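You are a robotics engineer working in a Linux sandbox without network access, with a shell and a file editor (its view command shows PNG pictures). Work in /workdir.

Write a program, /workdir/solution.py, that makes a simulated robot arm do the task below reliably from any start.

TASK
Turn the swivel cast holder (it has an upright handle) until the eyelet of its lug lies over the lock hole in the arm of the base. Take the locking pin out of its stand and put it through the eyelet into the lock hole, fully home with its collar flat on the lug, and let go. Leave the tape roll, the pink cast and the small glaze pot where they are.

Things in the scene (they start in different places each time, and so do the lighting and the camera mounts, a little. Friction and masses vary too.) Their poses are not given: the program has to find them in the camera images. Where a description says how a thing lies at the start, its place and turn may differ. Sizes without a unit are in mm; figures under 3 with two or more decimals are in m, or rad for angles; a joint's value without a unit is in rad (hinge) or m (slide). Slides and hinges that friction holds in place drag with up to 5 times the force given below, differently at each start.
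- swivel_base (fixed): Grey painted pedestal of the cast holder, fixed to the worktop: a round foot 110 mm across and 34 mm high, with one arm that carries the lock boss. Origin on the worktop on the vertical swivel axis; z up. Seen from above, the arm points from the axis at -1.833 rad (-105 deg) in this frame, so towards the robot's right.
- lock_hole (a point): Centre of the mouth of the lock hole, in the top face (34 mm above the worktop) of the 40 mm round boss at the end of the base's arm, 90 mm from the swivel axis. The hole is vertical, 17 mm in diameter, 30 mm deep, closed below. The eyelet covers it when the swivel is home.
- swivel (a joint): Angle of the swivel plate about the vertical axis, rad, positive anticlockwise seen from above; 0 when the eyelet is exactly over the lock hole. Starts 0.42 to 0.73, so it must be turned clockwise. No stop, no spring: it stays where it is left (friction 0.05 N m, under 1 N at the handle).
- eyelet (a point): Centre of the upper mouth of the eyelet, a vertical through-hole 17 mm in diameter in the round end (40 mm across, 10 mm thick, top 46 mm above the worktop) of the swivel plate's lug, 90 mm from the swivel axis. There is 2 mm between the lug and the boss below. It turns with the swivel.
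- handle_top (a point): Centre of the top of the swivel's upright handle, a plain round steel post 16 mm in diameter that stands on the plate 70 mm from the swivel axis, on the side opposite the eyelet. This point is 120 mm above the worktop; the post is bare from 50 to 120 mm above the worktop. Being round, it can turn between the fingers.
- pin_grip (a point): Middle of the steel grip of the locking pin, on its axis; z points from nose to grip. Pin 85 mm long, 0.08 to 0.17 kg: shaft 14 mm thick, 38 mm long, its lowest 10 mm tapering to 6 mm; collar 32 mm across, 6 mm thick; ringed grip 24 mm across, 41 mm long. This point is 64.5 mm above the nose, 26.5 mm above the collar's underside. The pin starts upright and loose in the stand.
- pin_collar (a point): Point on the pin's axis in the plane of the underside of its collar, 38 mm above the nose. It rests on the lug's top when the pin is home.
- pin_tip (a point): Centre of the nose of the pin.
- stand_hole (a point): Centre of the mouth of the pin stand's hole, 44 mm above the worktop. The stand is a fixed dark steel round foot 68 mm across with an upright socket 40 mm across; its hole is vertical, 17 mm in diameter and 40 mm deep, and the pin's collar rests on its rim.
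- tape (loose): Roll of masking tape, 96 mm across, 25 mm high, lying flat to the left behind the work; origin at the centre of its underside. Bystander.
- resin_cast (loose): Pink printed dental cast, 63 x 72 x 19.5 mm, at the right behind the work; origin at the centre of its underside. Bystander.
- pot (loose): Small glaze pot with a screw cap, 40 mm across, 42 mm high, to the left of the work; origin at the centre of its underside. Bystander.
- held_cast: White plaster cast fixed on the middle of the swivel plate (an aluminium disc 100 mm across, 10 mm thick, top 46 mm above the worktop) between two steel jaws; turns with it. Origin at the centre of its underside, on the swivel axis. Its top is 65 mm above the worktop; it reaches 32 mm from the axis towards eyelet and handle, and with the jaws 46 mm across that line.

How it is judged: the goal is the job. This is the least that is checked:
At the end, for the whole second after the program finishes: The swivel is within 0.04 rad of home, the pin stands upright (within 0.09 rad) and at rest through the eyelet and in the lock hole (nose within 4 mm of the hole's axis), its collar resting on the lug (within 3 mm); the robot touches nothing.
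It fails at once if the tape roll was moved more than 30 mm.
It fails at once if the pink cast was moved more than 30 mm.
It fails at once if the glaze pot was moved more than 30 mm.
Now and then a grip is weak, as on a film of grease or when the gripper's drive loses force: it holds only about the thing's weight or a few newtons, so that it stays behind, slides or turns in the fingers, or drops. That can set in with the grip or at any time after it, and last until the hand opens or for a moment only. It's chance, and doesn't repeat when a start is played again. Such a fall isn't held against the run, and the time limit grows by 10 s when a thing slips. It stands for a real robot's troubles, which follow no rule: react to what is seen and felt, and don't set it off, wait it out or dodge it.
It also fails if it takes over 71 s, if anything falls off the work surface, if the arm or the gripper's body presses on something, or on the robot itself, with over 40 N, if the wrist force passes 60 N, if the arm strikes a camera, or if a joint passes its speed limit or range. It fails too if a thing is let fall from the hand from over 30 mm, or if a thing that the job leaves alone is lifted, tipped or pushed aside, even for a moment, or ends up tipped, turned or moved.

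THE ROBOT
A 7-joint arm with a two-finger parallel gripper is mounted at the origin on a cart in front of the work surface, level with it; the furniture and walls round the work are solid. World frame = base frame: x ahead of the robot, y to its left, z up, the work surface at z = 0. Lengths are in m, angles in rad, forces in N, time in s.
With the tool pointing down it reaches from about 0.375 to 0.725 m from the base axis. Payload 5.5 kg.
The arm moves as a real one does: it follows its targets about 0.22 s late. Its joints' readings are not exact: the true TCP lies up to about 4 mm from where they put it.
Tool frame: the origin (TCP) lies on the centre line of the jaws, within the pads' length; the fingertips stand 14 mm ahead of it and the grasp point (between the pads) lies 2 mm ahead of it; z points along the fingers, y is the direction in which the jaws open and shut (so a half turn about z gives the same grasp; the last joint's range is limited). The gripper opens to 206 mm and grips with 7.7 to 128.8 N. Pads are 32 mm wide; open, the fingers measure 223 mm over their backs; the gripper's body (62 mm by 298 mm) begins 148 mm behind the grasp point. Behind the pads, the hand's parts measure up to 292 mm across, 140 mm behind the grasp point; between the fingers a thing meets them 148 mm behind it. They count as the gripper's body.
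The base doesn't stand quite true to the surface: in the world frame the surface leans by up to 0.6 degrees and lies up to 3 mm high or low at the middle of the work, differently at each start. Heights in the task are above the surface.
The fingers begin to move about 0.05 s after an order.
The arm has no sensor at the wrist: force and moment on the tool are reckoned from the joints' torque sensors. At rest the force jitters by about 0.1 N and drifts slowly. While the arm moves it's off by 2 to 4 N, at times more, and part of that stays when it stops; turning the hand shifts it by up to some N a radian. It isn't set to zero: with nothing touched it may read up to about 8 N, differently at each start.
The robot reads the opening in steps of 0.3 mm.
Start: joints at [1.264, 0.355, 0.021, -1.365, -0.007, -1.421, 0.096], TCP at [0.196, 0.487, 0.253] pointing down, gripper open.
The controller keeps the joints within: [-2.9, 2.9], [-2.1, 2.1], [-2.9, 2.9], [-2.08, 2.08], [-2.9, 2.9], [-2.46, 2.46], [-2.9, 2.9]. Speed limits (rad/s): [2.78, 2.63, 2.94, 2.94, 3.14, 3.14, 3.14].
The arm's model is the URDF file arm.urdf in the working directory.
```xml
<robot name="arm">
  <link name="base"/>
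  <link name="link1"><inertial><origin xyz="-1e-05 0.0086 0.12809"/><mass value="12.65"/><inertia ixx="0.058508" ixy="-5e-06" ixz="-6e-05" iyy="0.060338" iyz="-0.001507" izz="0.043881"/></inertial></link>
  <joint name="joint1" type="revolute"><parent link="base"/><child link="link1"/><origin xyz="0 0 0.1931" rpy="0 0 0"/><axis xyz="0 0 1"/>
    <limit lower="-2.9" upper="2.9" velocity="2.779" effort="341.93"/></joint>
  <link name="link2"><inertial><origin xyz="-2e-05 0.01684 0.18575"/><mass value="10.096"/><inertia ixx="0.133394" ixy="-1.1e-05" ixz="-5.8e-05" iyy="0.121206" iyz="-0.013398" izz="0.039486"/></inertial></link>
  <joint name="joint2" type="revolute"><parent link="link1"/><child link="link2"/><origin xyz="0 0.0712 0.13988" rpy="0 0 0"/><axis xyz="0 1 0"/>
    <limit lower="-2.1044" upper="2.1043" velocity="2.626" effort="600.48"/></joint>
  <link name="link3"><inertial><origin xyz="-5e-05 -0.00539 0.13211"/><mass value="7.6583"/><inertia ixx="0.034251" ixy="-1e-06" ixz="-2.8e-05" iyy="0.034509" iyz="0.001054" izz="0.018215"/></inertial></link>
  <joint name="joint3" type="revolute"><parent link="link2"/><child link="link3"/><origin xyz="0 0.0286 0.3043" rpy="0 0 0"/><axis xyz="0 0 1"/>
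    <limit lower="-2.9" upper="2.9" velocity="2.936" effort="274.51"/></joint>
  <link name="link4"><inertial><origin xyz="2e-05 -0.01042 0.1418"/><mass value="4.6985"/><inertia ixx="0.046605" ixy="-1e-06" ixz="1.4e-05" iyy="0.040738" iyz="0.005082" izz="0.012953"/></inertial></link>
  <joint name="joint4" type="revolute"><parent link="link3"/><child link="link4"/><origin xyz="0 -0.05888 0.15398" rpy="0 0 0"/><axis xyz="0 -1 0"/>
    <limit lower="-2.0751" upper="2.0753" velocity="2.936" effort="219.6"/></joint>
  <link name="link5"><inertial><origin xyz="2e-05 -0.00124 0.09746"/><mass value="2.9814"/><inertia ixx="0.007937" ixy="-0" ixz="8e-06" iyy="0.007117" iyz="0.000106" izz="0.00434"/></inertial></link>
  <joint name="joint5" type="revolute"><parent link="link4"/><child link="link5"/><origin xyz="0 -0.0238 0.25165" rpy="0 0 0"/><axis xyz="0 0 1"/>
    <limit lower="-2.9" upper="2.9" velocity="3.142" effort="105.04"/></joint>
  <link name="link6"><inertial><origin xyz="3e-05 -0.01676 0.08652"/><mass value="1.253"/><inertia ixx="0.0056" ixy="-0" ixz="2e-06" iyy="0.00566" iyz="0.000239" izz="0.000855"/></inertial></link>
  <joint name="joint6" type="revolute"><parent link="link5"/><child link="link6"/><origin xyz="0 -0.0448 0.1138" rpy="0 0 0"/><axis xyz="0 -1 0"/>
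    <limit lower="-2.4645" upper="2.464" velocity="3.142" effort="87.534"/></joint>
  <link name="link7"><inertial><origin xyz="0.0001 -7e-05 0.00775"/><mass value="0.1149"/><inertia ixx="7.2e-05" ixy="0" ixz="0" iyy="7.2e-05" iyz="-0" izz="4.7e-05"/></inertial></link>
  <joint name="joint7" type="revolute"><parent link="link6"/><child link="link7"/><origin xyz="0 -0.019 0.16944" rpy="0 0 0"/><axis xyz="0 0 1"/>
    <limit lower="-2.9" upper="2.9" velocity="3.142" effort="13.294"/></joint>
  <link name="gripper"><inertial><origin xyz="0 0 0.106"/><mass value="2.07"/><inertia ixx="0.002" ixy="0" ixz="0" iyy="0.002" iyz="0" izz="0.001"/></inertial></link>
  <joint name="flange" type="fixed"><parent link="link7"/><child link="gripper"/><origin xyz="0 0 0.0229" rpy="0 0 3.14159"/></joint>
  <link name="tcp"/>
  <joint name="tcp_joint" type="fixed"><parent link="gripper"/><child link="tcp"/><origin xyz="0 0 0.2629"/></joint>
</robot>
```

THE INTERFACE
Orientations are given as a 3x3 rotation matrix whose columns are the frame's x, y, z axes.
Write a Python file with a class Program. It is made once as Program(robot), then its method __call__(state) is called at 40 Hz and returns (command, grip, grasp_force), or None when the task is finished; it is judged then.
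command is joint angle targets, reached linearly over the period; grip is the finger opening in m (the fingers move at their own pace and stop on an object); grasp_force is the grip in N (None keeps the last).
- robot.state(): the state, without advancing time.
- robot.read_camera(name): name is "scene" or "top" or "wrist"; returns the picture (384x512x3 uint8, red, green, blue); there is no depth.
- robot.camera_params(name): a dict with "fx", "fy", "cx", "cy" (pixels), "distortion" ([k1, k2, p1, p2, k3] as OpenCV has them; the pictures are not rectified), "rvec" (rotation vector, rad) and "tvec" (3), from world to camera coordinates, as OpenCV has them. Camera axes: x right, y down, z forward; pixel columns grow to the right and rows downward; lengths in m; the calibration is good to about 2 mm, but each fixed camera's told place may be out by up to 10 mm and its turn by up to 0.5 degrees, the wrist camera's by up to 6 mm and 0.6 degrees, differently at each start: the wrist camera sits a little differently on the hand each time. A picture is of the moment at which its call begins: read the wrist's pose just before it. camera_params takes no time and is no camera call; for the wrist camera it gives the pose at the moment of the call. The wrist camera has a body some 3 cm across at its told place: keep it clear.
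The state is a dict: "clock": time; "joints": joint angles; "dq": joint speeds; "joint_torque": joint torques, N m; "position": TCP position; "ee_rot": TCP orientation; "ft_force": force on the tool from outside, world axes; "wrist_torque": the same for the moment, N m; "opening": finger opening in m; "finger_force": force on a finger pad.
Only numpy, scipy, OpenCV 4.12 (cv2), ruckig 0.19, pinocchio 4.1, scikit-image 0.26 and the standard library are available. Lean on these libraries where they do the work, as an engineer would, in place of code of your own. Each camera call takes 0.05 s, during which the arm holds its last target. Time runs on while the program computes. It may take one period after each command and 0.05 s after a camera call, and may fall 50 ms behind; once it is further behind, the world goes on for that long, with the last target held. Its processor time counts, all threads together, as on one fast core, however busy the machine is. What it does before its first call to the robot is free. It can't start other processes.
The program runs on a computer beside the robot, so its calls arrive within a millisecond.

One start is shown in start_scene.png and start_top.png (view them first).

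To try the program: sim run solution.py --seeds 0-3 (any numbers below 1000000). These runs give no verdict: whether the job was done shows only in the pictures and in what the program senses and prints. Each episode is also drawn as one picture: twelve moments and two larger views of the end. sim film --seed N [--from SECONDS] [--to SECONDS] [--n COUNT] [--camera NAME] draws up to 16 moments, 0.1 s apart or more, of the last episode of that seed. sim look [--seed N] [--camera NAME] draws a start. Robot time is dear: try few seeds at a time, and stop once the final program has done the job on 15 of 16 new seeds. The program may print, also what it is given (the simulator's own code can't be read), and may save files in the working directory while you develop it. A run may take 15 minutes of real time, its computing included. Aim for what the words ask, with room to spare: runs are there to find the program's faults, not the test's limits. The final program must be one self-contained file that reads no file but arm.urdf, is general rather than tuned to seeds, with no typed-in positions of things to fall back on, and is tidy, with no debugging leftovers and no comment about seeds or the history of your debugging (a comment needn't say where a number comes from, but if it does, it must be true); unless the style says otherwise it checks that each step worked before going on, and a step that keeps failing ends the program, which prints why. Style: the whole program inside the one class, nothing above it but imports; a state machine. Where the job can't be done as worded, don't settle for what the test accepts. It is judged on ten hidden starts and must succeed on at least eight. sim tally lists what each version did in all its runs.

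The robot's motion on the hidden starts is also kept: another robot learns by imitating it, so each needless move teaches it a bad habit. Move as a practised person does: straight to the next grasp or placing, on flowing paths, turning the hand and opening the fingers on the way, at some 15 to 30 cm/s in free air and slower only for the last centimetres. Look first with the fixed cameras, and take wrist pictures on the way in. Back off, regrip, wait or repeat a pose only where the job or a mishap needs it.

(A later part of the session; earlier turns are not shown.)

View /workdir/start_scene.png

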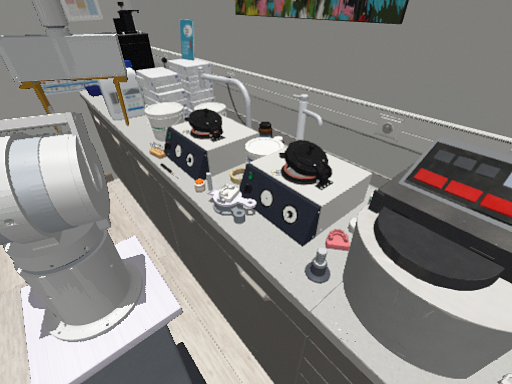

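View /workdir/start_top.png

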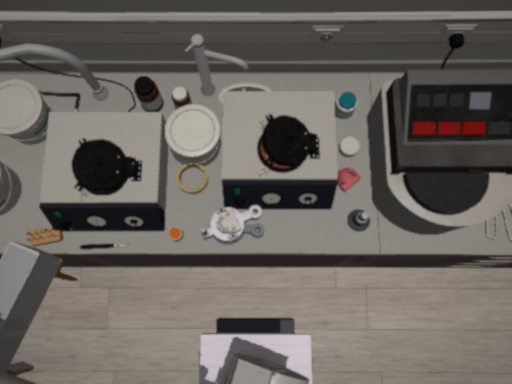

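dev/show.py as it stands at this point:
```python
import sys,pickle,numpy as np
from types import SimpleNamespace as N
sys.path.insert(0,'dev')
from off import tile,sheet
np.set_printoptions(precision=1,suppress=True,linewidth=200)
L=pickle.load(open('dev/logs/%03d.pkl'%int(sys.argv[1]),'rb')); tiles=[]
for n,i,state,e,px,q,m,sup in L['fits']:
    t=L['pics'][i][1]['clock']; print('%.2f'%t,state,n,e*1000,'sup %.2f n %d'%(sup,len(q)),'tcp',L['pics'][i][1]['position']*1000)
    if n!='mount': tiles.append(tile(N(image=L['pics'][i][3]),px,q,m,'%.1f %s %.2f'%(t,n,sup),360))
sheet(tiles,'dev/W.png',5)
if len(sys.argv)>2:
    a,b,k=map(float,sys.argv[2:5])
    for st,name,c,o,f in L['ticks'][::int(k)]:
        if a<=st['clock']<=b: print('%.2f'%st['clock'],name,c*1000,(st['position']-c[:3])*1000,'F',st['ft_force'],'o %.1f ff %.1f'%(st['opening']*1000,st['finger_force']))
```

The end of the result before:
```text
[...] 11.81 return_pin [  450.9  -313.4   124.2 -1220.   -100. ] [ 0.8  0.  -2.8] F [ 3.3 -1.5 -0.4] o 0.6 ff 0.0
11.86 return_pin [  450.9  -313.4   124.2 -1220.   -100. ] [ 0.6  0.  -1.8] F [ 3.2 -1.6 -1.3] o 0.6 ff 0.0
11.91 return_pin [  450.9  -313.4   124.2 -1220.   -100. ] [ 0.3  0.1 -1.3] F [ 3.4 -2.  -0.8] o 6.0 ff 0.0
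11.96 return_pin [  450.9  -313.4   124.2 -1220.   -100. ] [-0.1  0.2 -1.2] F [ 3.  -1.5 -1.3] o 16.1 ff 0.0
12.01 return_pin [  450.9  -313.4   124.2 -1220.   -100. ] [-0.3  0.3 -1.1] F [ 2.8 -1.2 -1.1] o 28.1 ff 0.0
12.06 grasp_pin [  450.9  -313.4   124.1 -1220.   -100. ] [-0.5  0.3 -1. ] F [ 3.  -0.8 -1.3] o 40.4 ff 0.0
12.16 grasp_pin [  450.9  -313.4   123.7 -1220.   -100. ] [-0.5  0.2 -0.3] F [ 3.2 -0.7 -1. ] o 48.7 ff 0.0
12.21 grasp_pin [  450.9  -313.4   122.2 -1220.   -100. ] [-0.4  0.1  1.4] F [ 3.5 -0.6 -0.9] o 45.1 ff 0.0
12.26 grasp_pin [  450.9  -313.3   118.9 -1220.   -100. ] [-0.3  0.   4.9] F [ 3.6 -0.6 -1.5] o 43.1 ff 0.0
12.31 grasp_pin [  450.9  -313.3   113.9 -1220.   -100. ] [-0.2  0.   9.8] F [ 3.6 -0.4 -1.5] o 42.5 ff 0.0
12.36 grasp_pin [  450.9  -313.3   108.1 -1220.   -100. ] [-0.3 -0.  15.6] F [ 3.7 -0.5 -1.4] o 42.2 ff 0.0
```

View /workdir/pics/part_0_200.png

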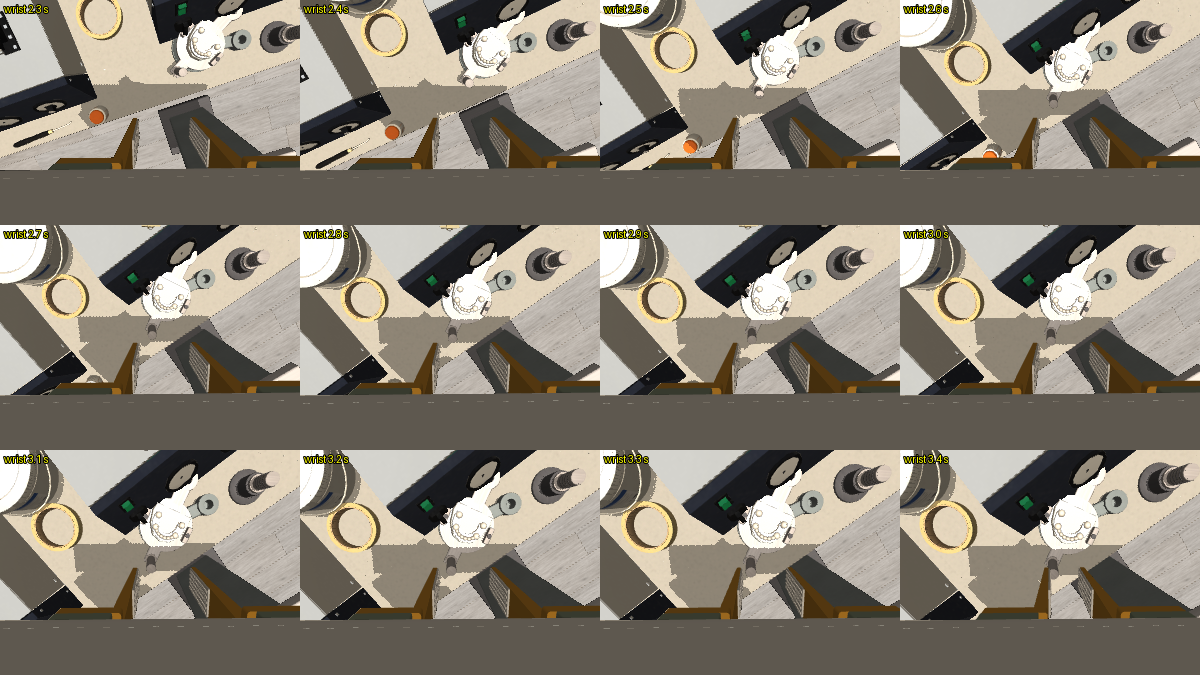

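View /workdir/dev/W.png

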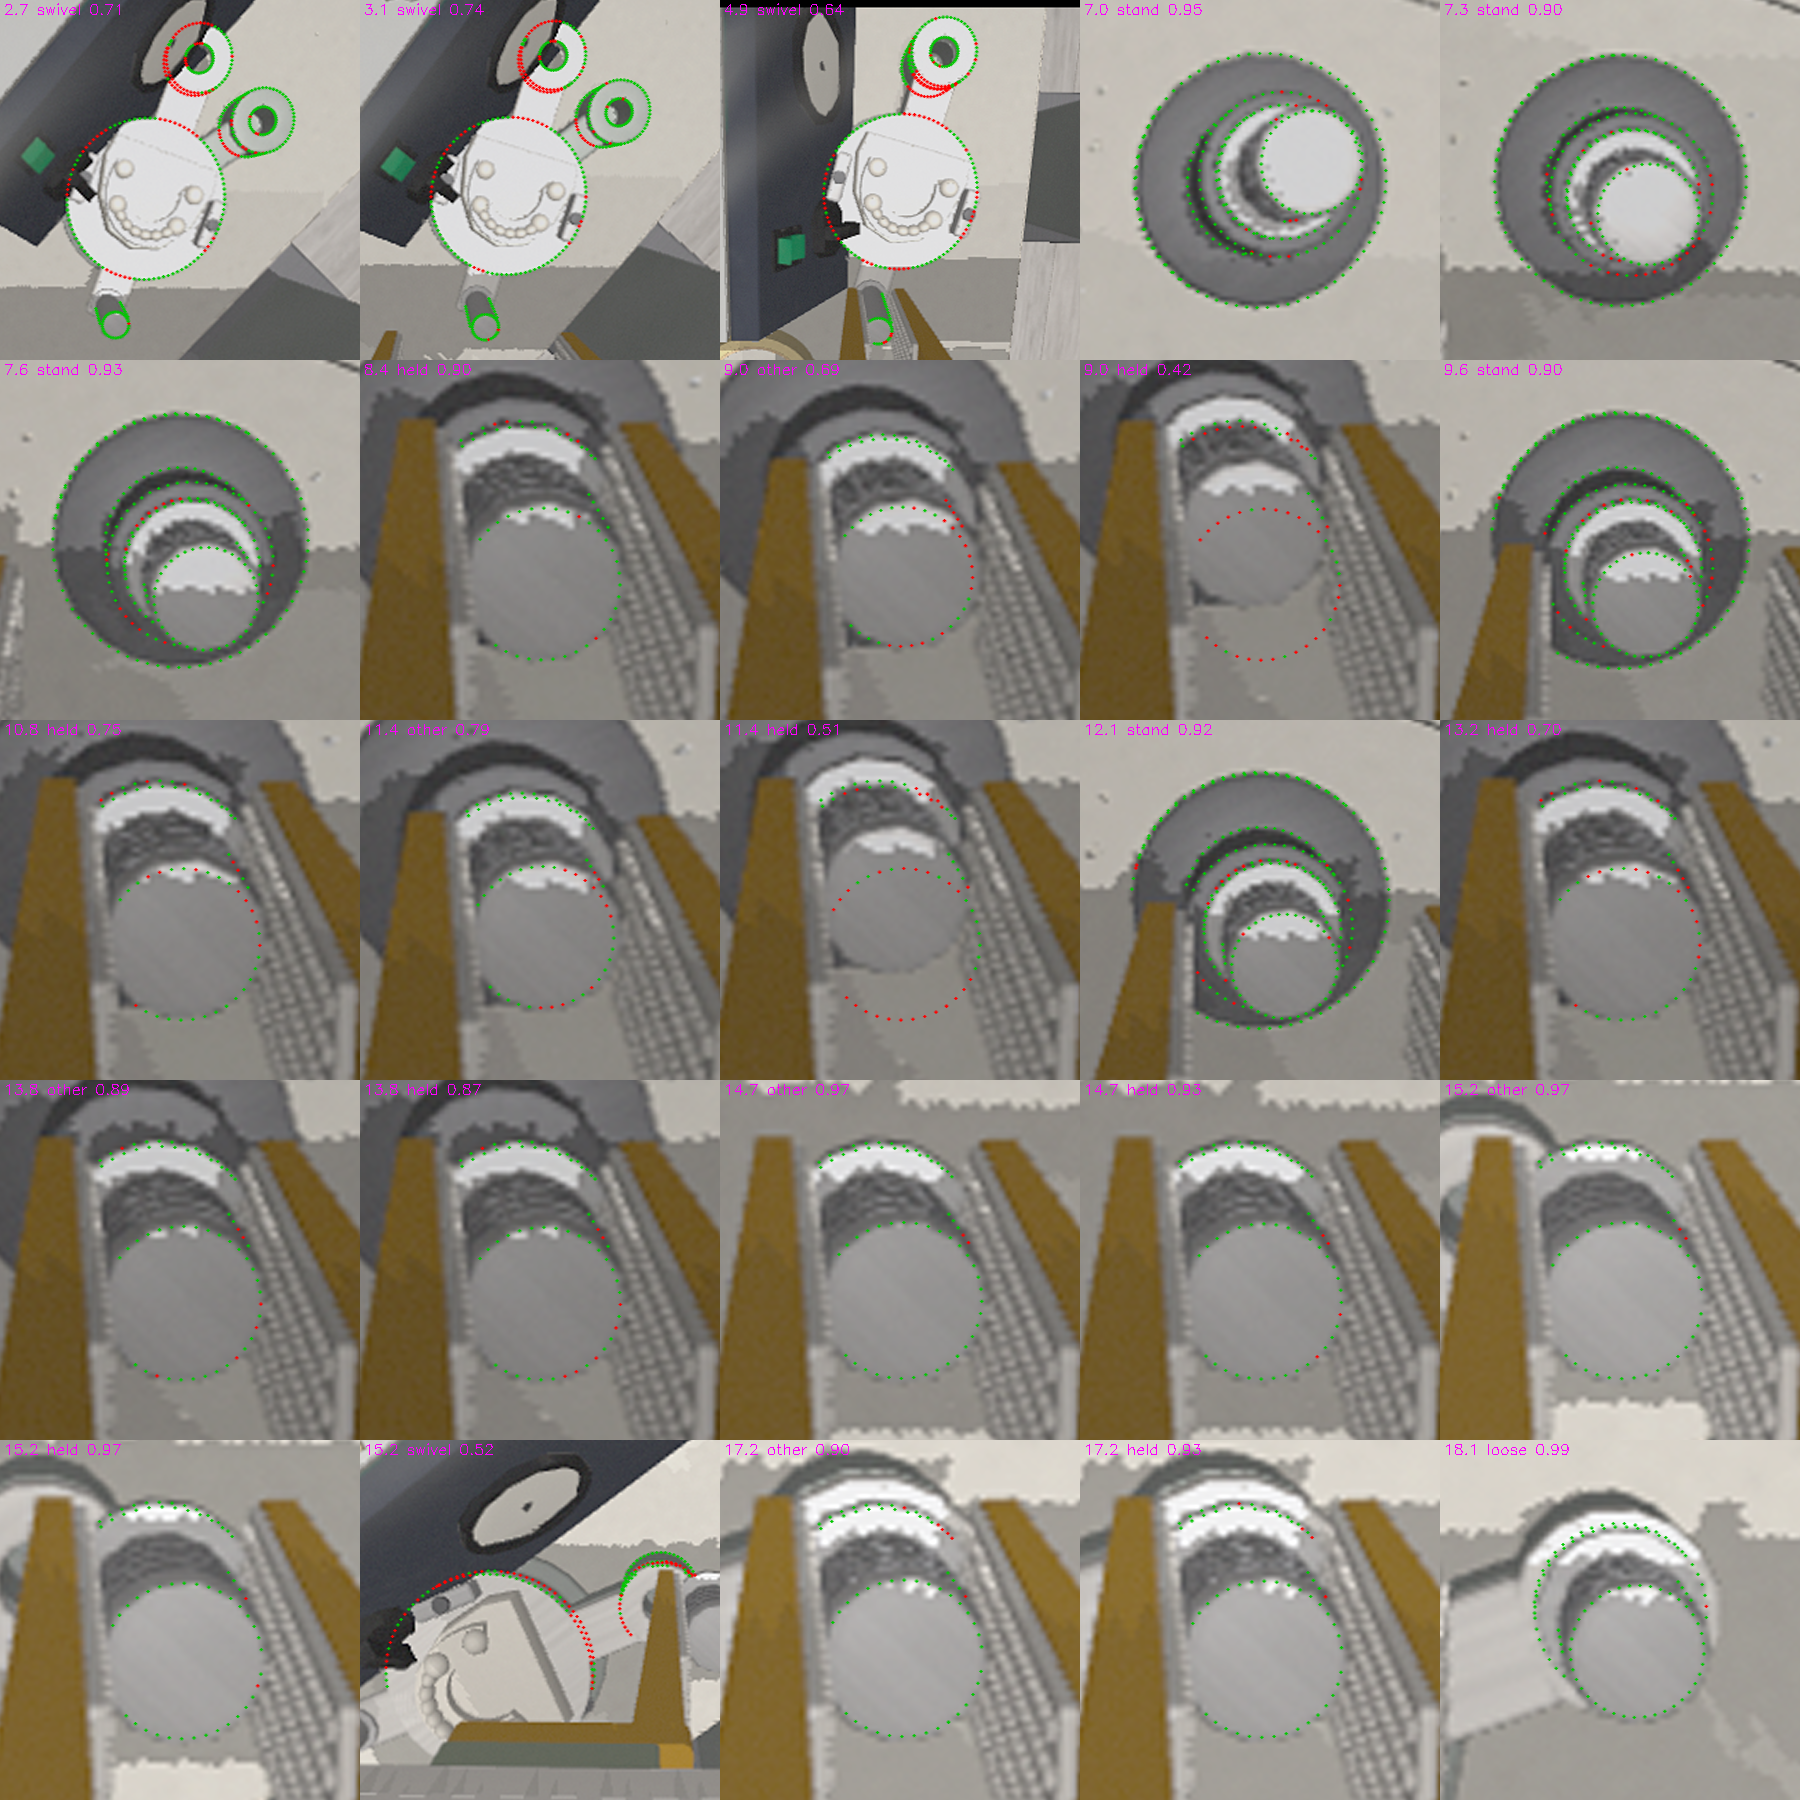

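```bash
cd /workdir; python - <<'E'
import pickle,cv2,numpy as np
T=[]
for k,idx in ((8,(3,4,5)),(8,(10,11,-1)),(3,(3,5,6))):
    L=pickle.load(open('dev/logs/%03d.pkl'%k,'rb'))
    T.append(np.hstack([cv2.resize((255*(L['pics'][i][3][0:280,90:370,::-1]/255.)**.6).astype(np.uint8),None,fx=2.2,fy=2.2,interpolation=cv2.INTER_CUBIC) for i in idx]))
cv2.imwrite('dev/W.png',np.vstack(T))
E
sim film --seed 204 --from 3.9 --to 4.7 --n 4 --camera wrist
cat > dev/stop_early.py <<'E'
    def hook(self):
        if self.running.__name__=='reach_handle' and self.now['position'][2]<0.17:
            self.picture('wrist'); self.strokes=[]; self.running=(x for x in ())
E
python dev/mk.py dev/stop_early.py; sim run dev/run.py --seeds 200; cp dev/W.png dev/S.png;  python dev/show.py 13
```

View /workdir/dev/S.png

View /workdir/dev/W.png

```text
picture: /workdir/pics/part_1_204.png
seed 200: ran (4.34 s, 0.22 s of it while the program computed)
  peaks (forces smoothed over 0.04 s; joint_speed as a share of its limit): {'wrist_N': 2.13, 'joint_speed': 0.19}
  printed:
    log dev/logs/013.pkl
seed 200 drawn, picture: /workdir/pics/film_22_200.png
1 run
0.00 survey mount [ 0.2  1.5 -1.1 -0.7  0.4  4.3] sup 0.93 n 112 tcp [195.4 486.9 252.1]
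1.64 reach_handle mount [ 1.   1.6 -3.1 -1.3  0.4  8.2] sup 1.00 n 112 tcp [310.5 277.2 229.9]
2.59 reach_handle swivel [  472.7    16.7     2.  -1684.7  -871.7] sup 0.44 n 390 tcp [420.2  75.2 207.1]
2.89 reach_handle swivel [  472.4    17.1     1.7 -1684.5  -872.3] sup 0.43 n 394 tcp [428.9  67.9 183. ]
```

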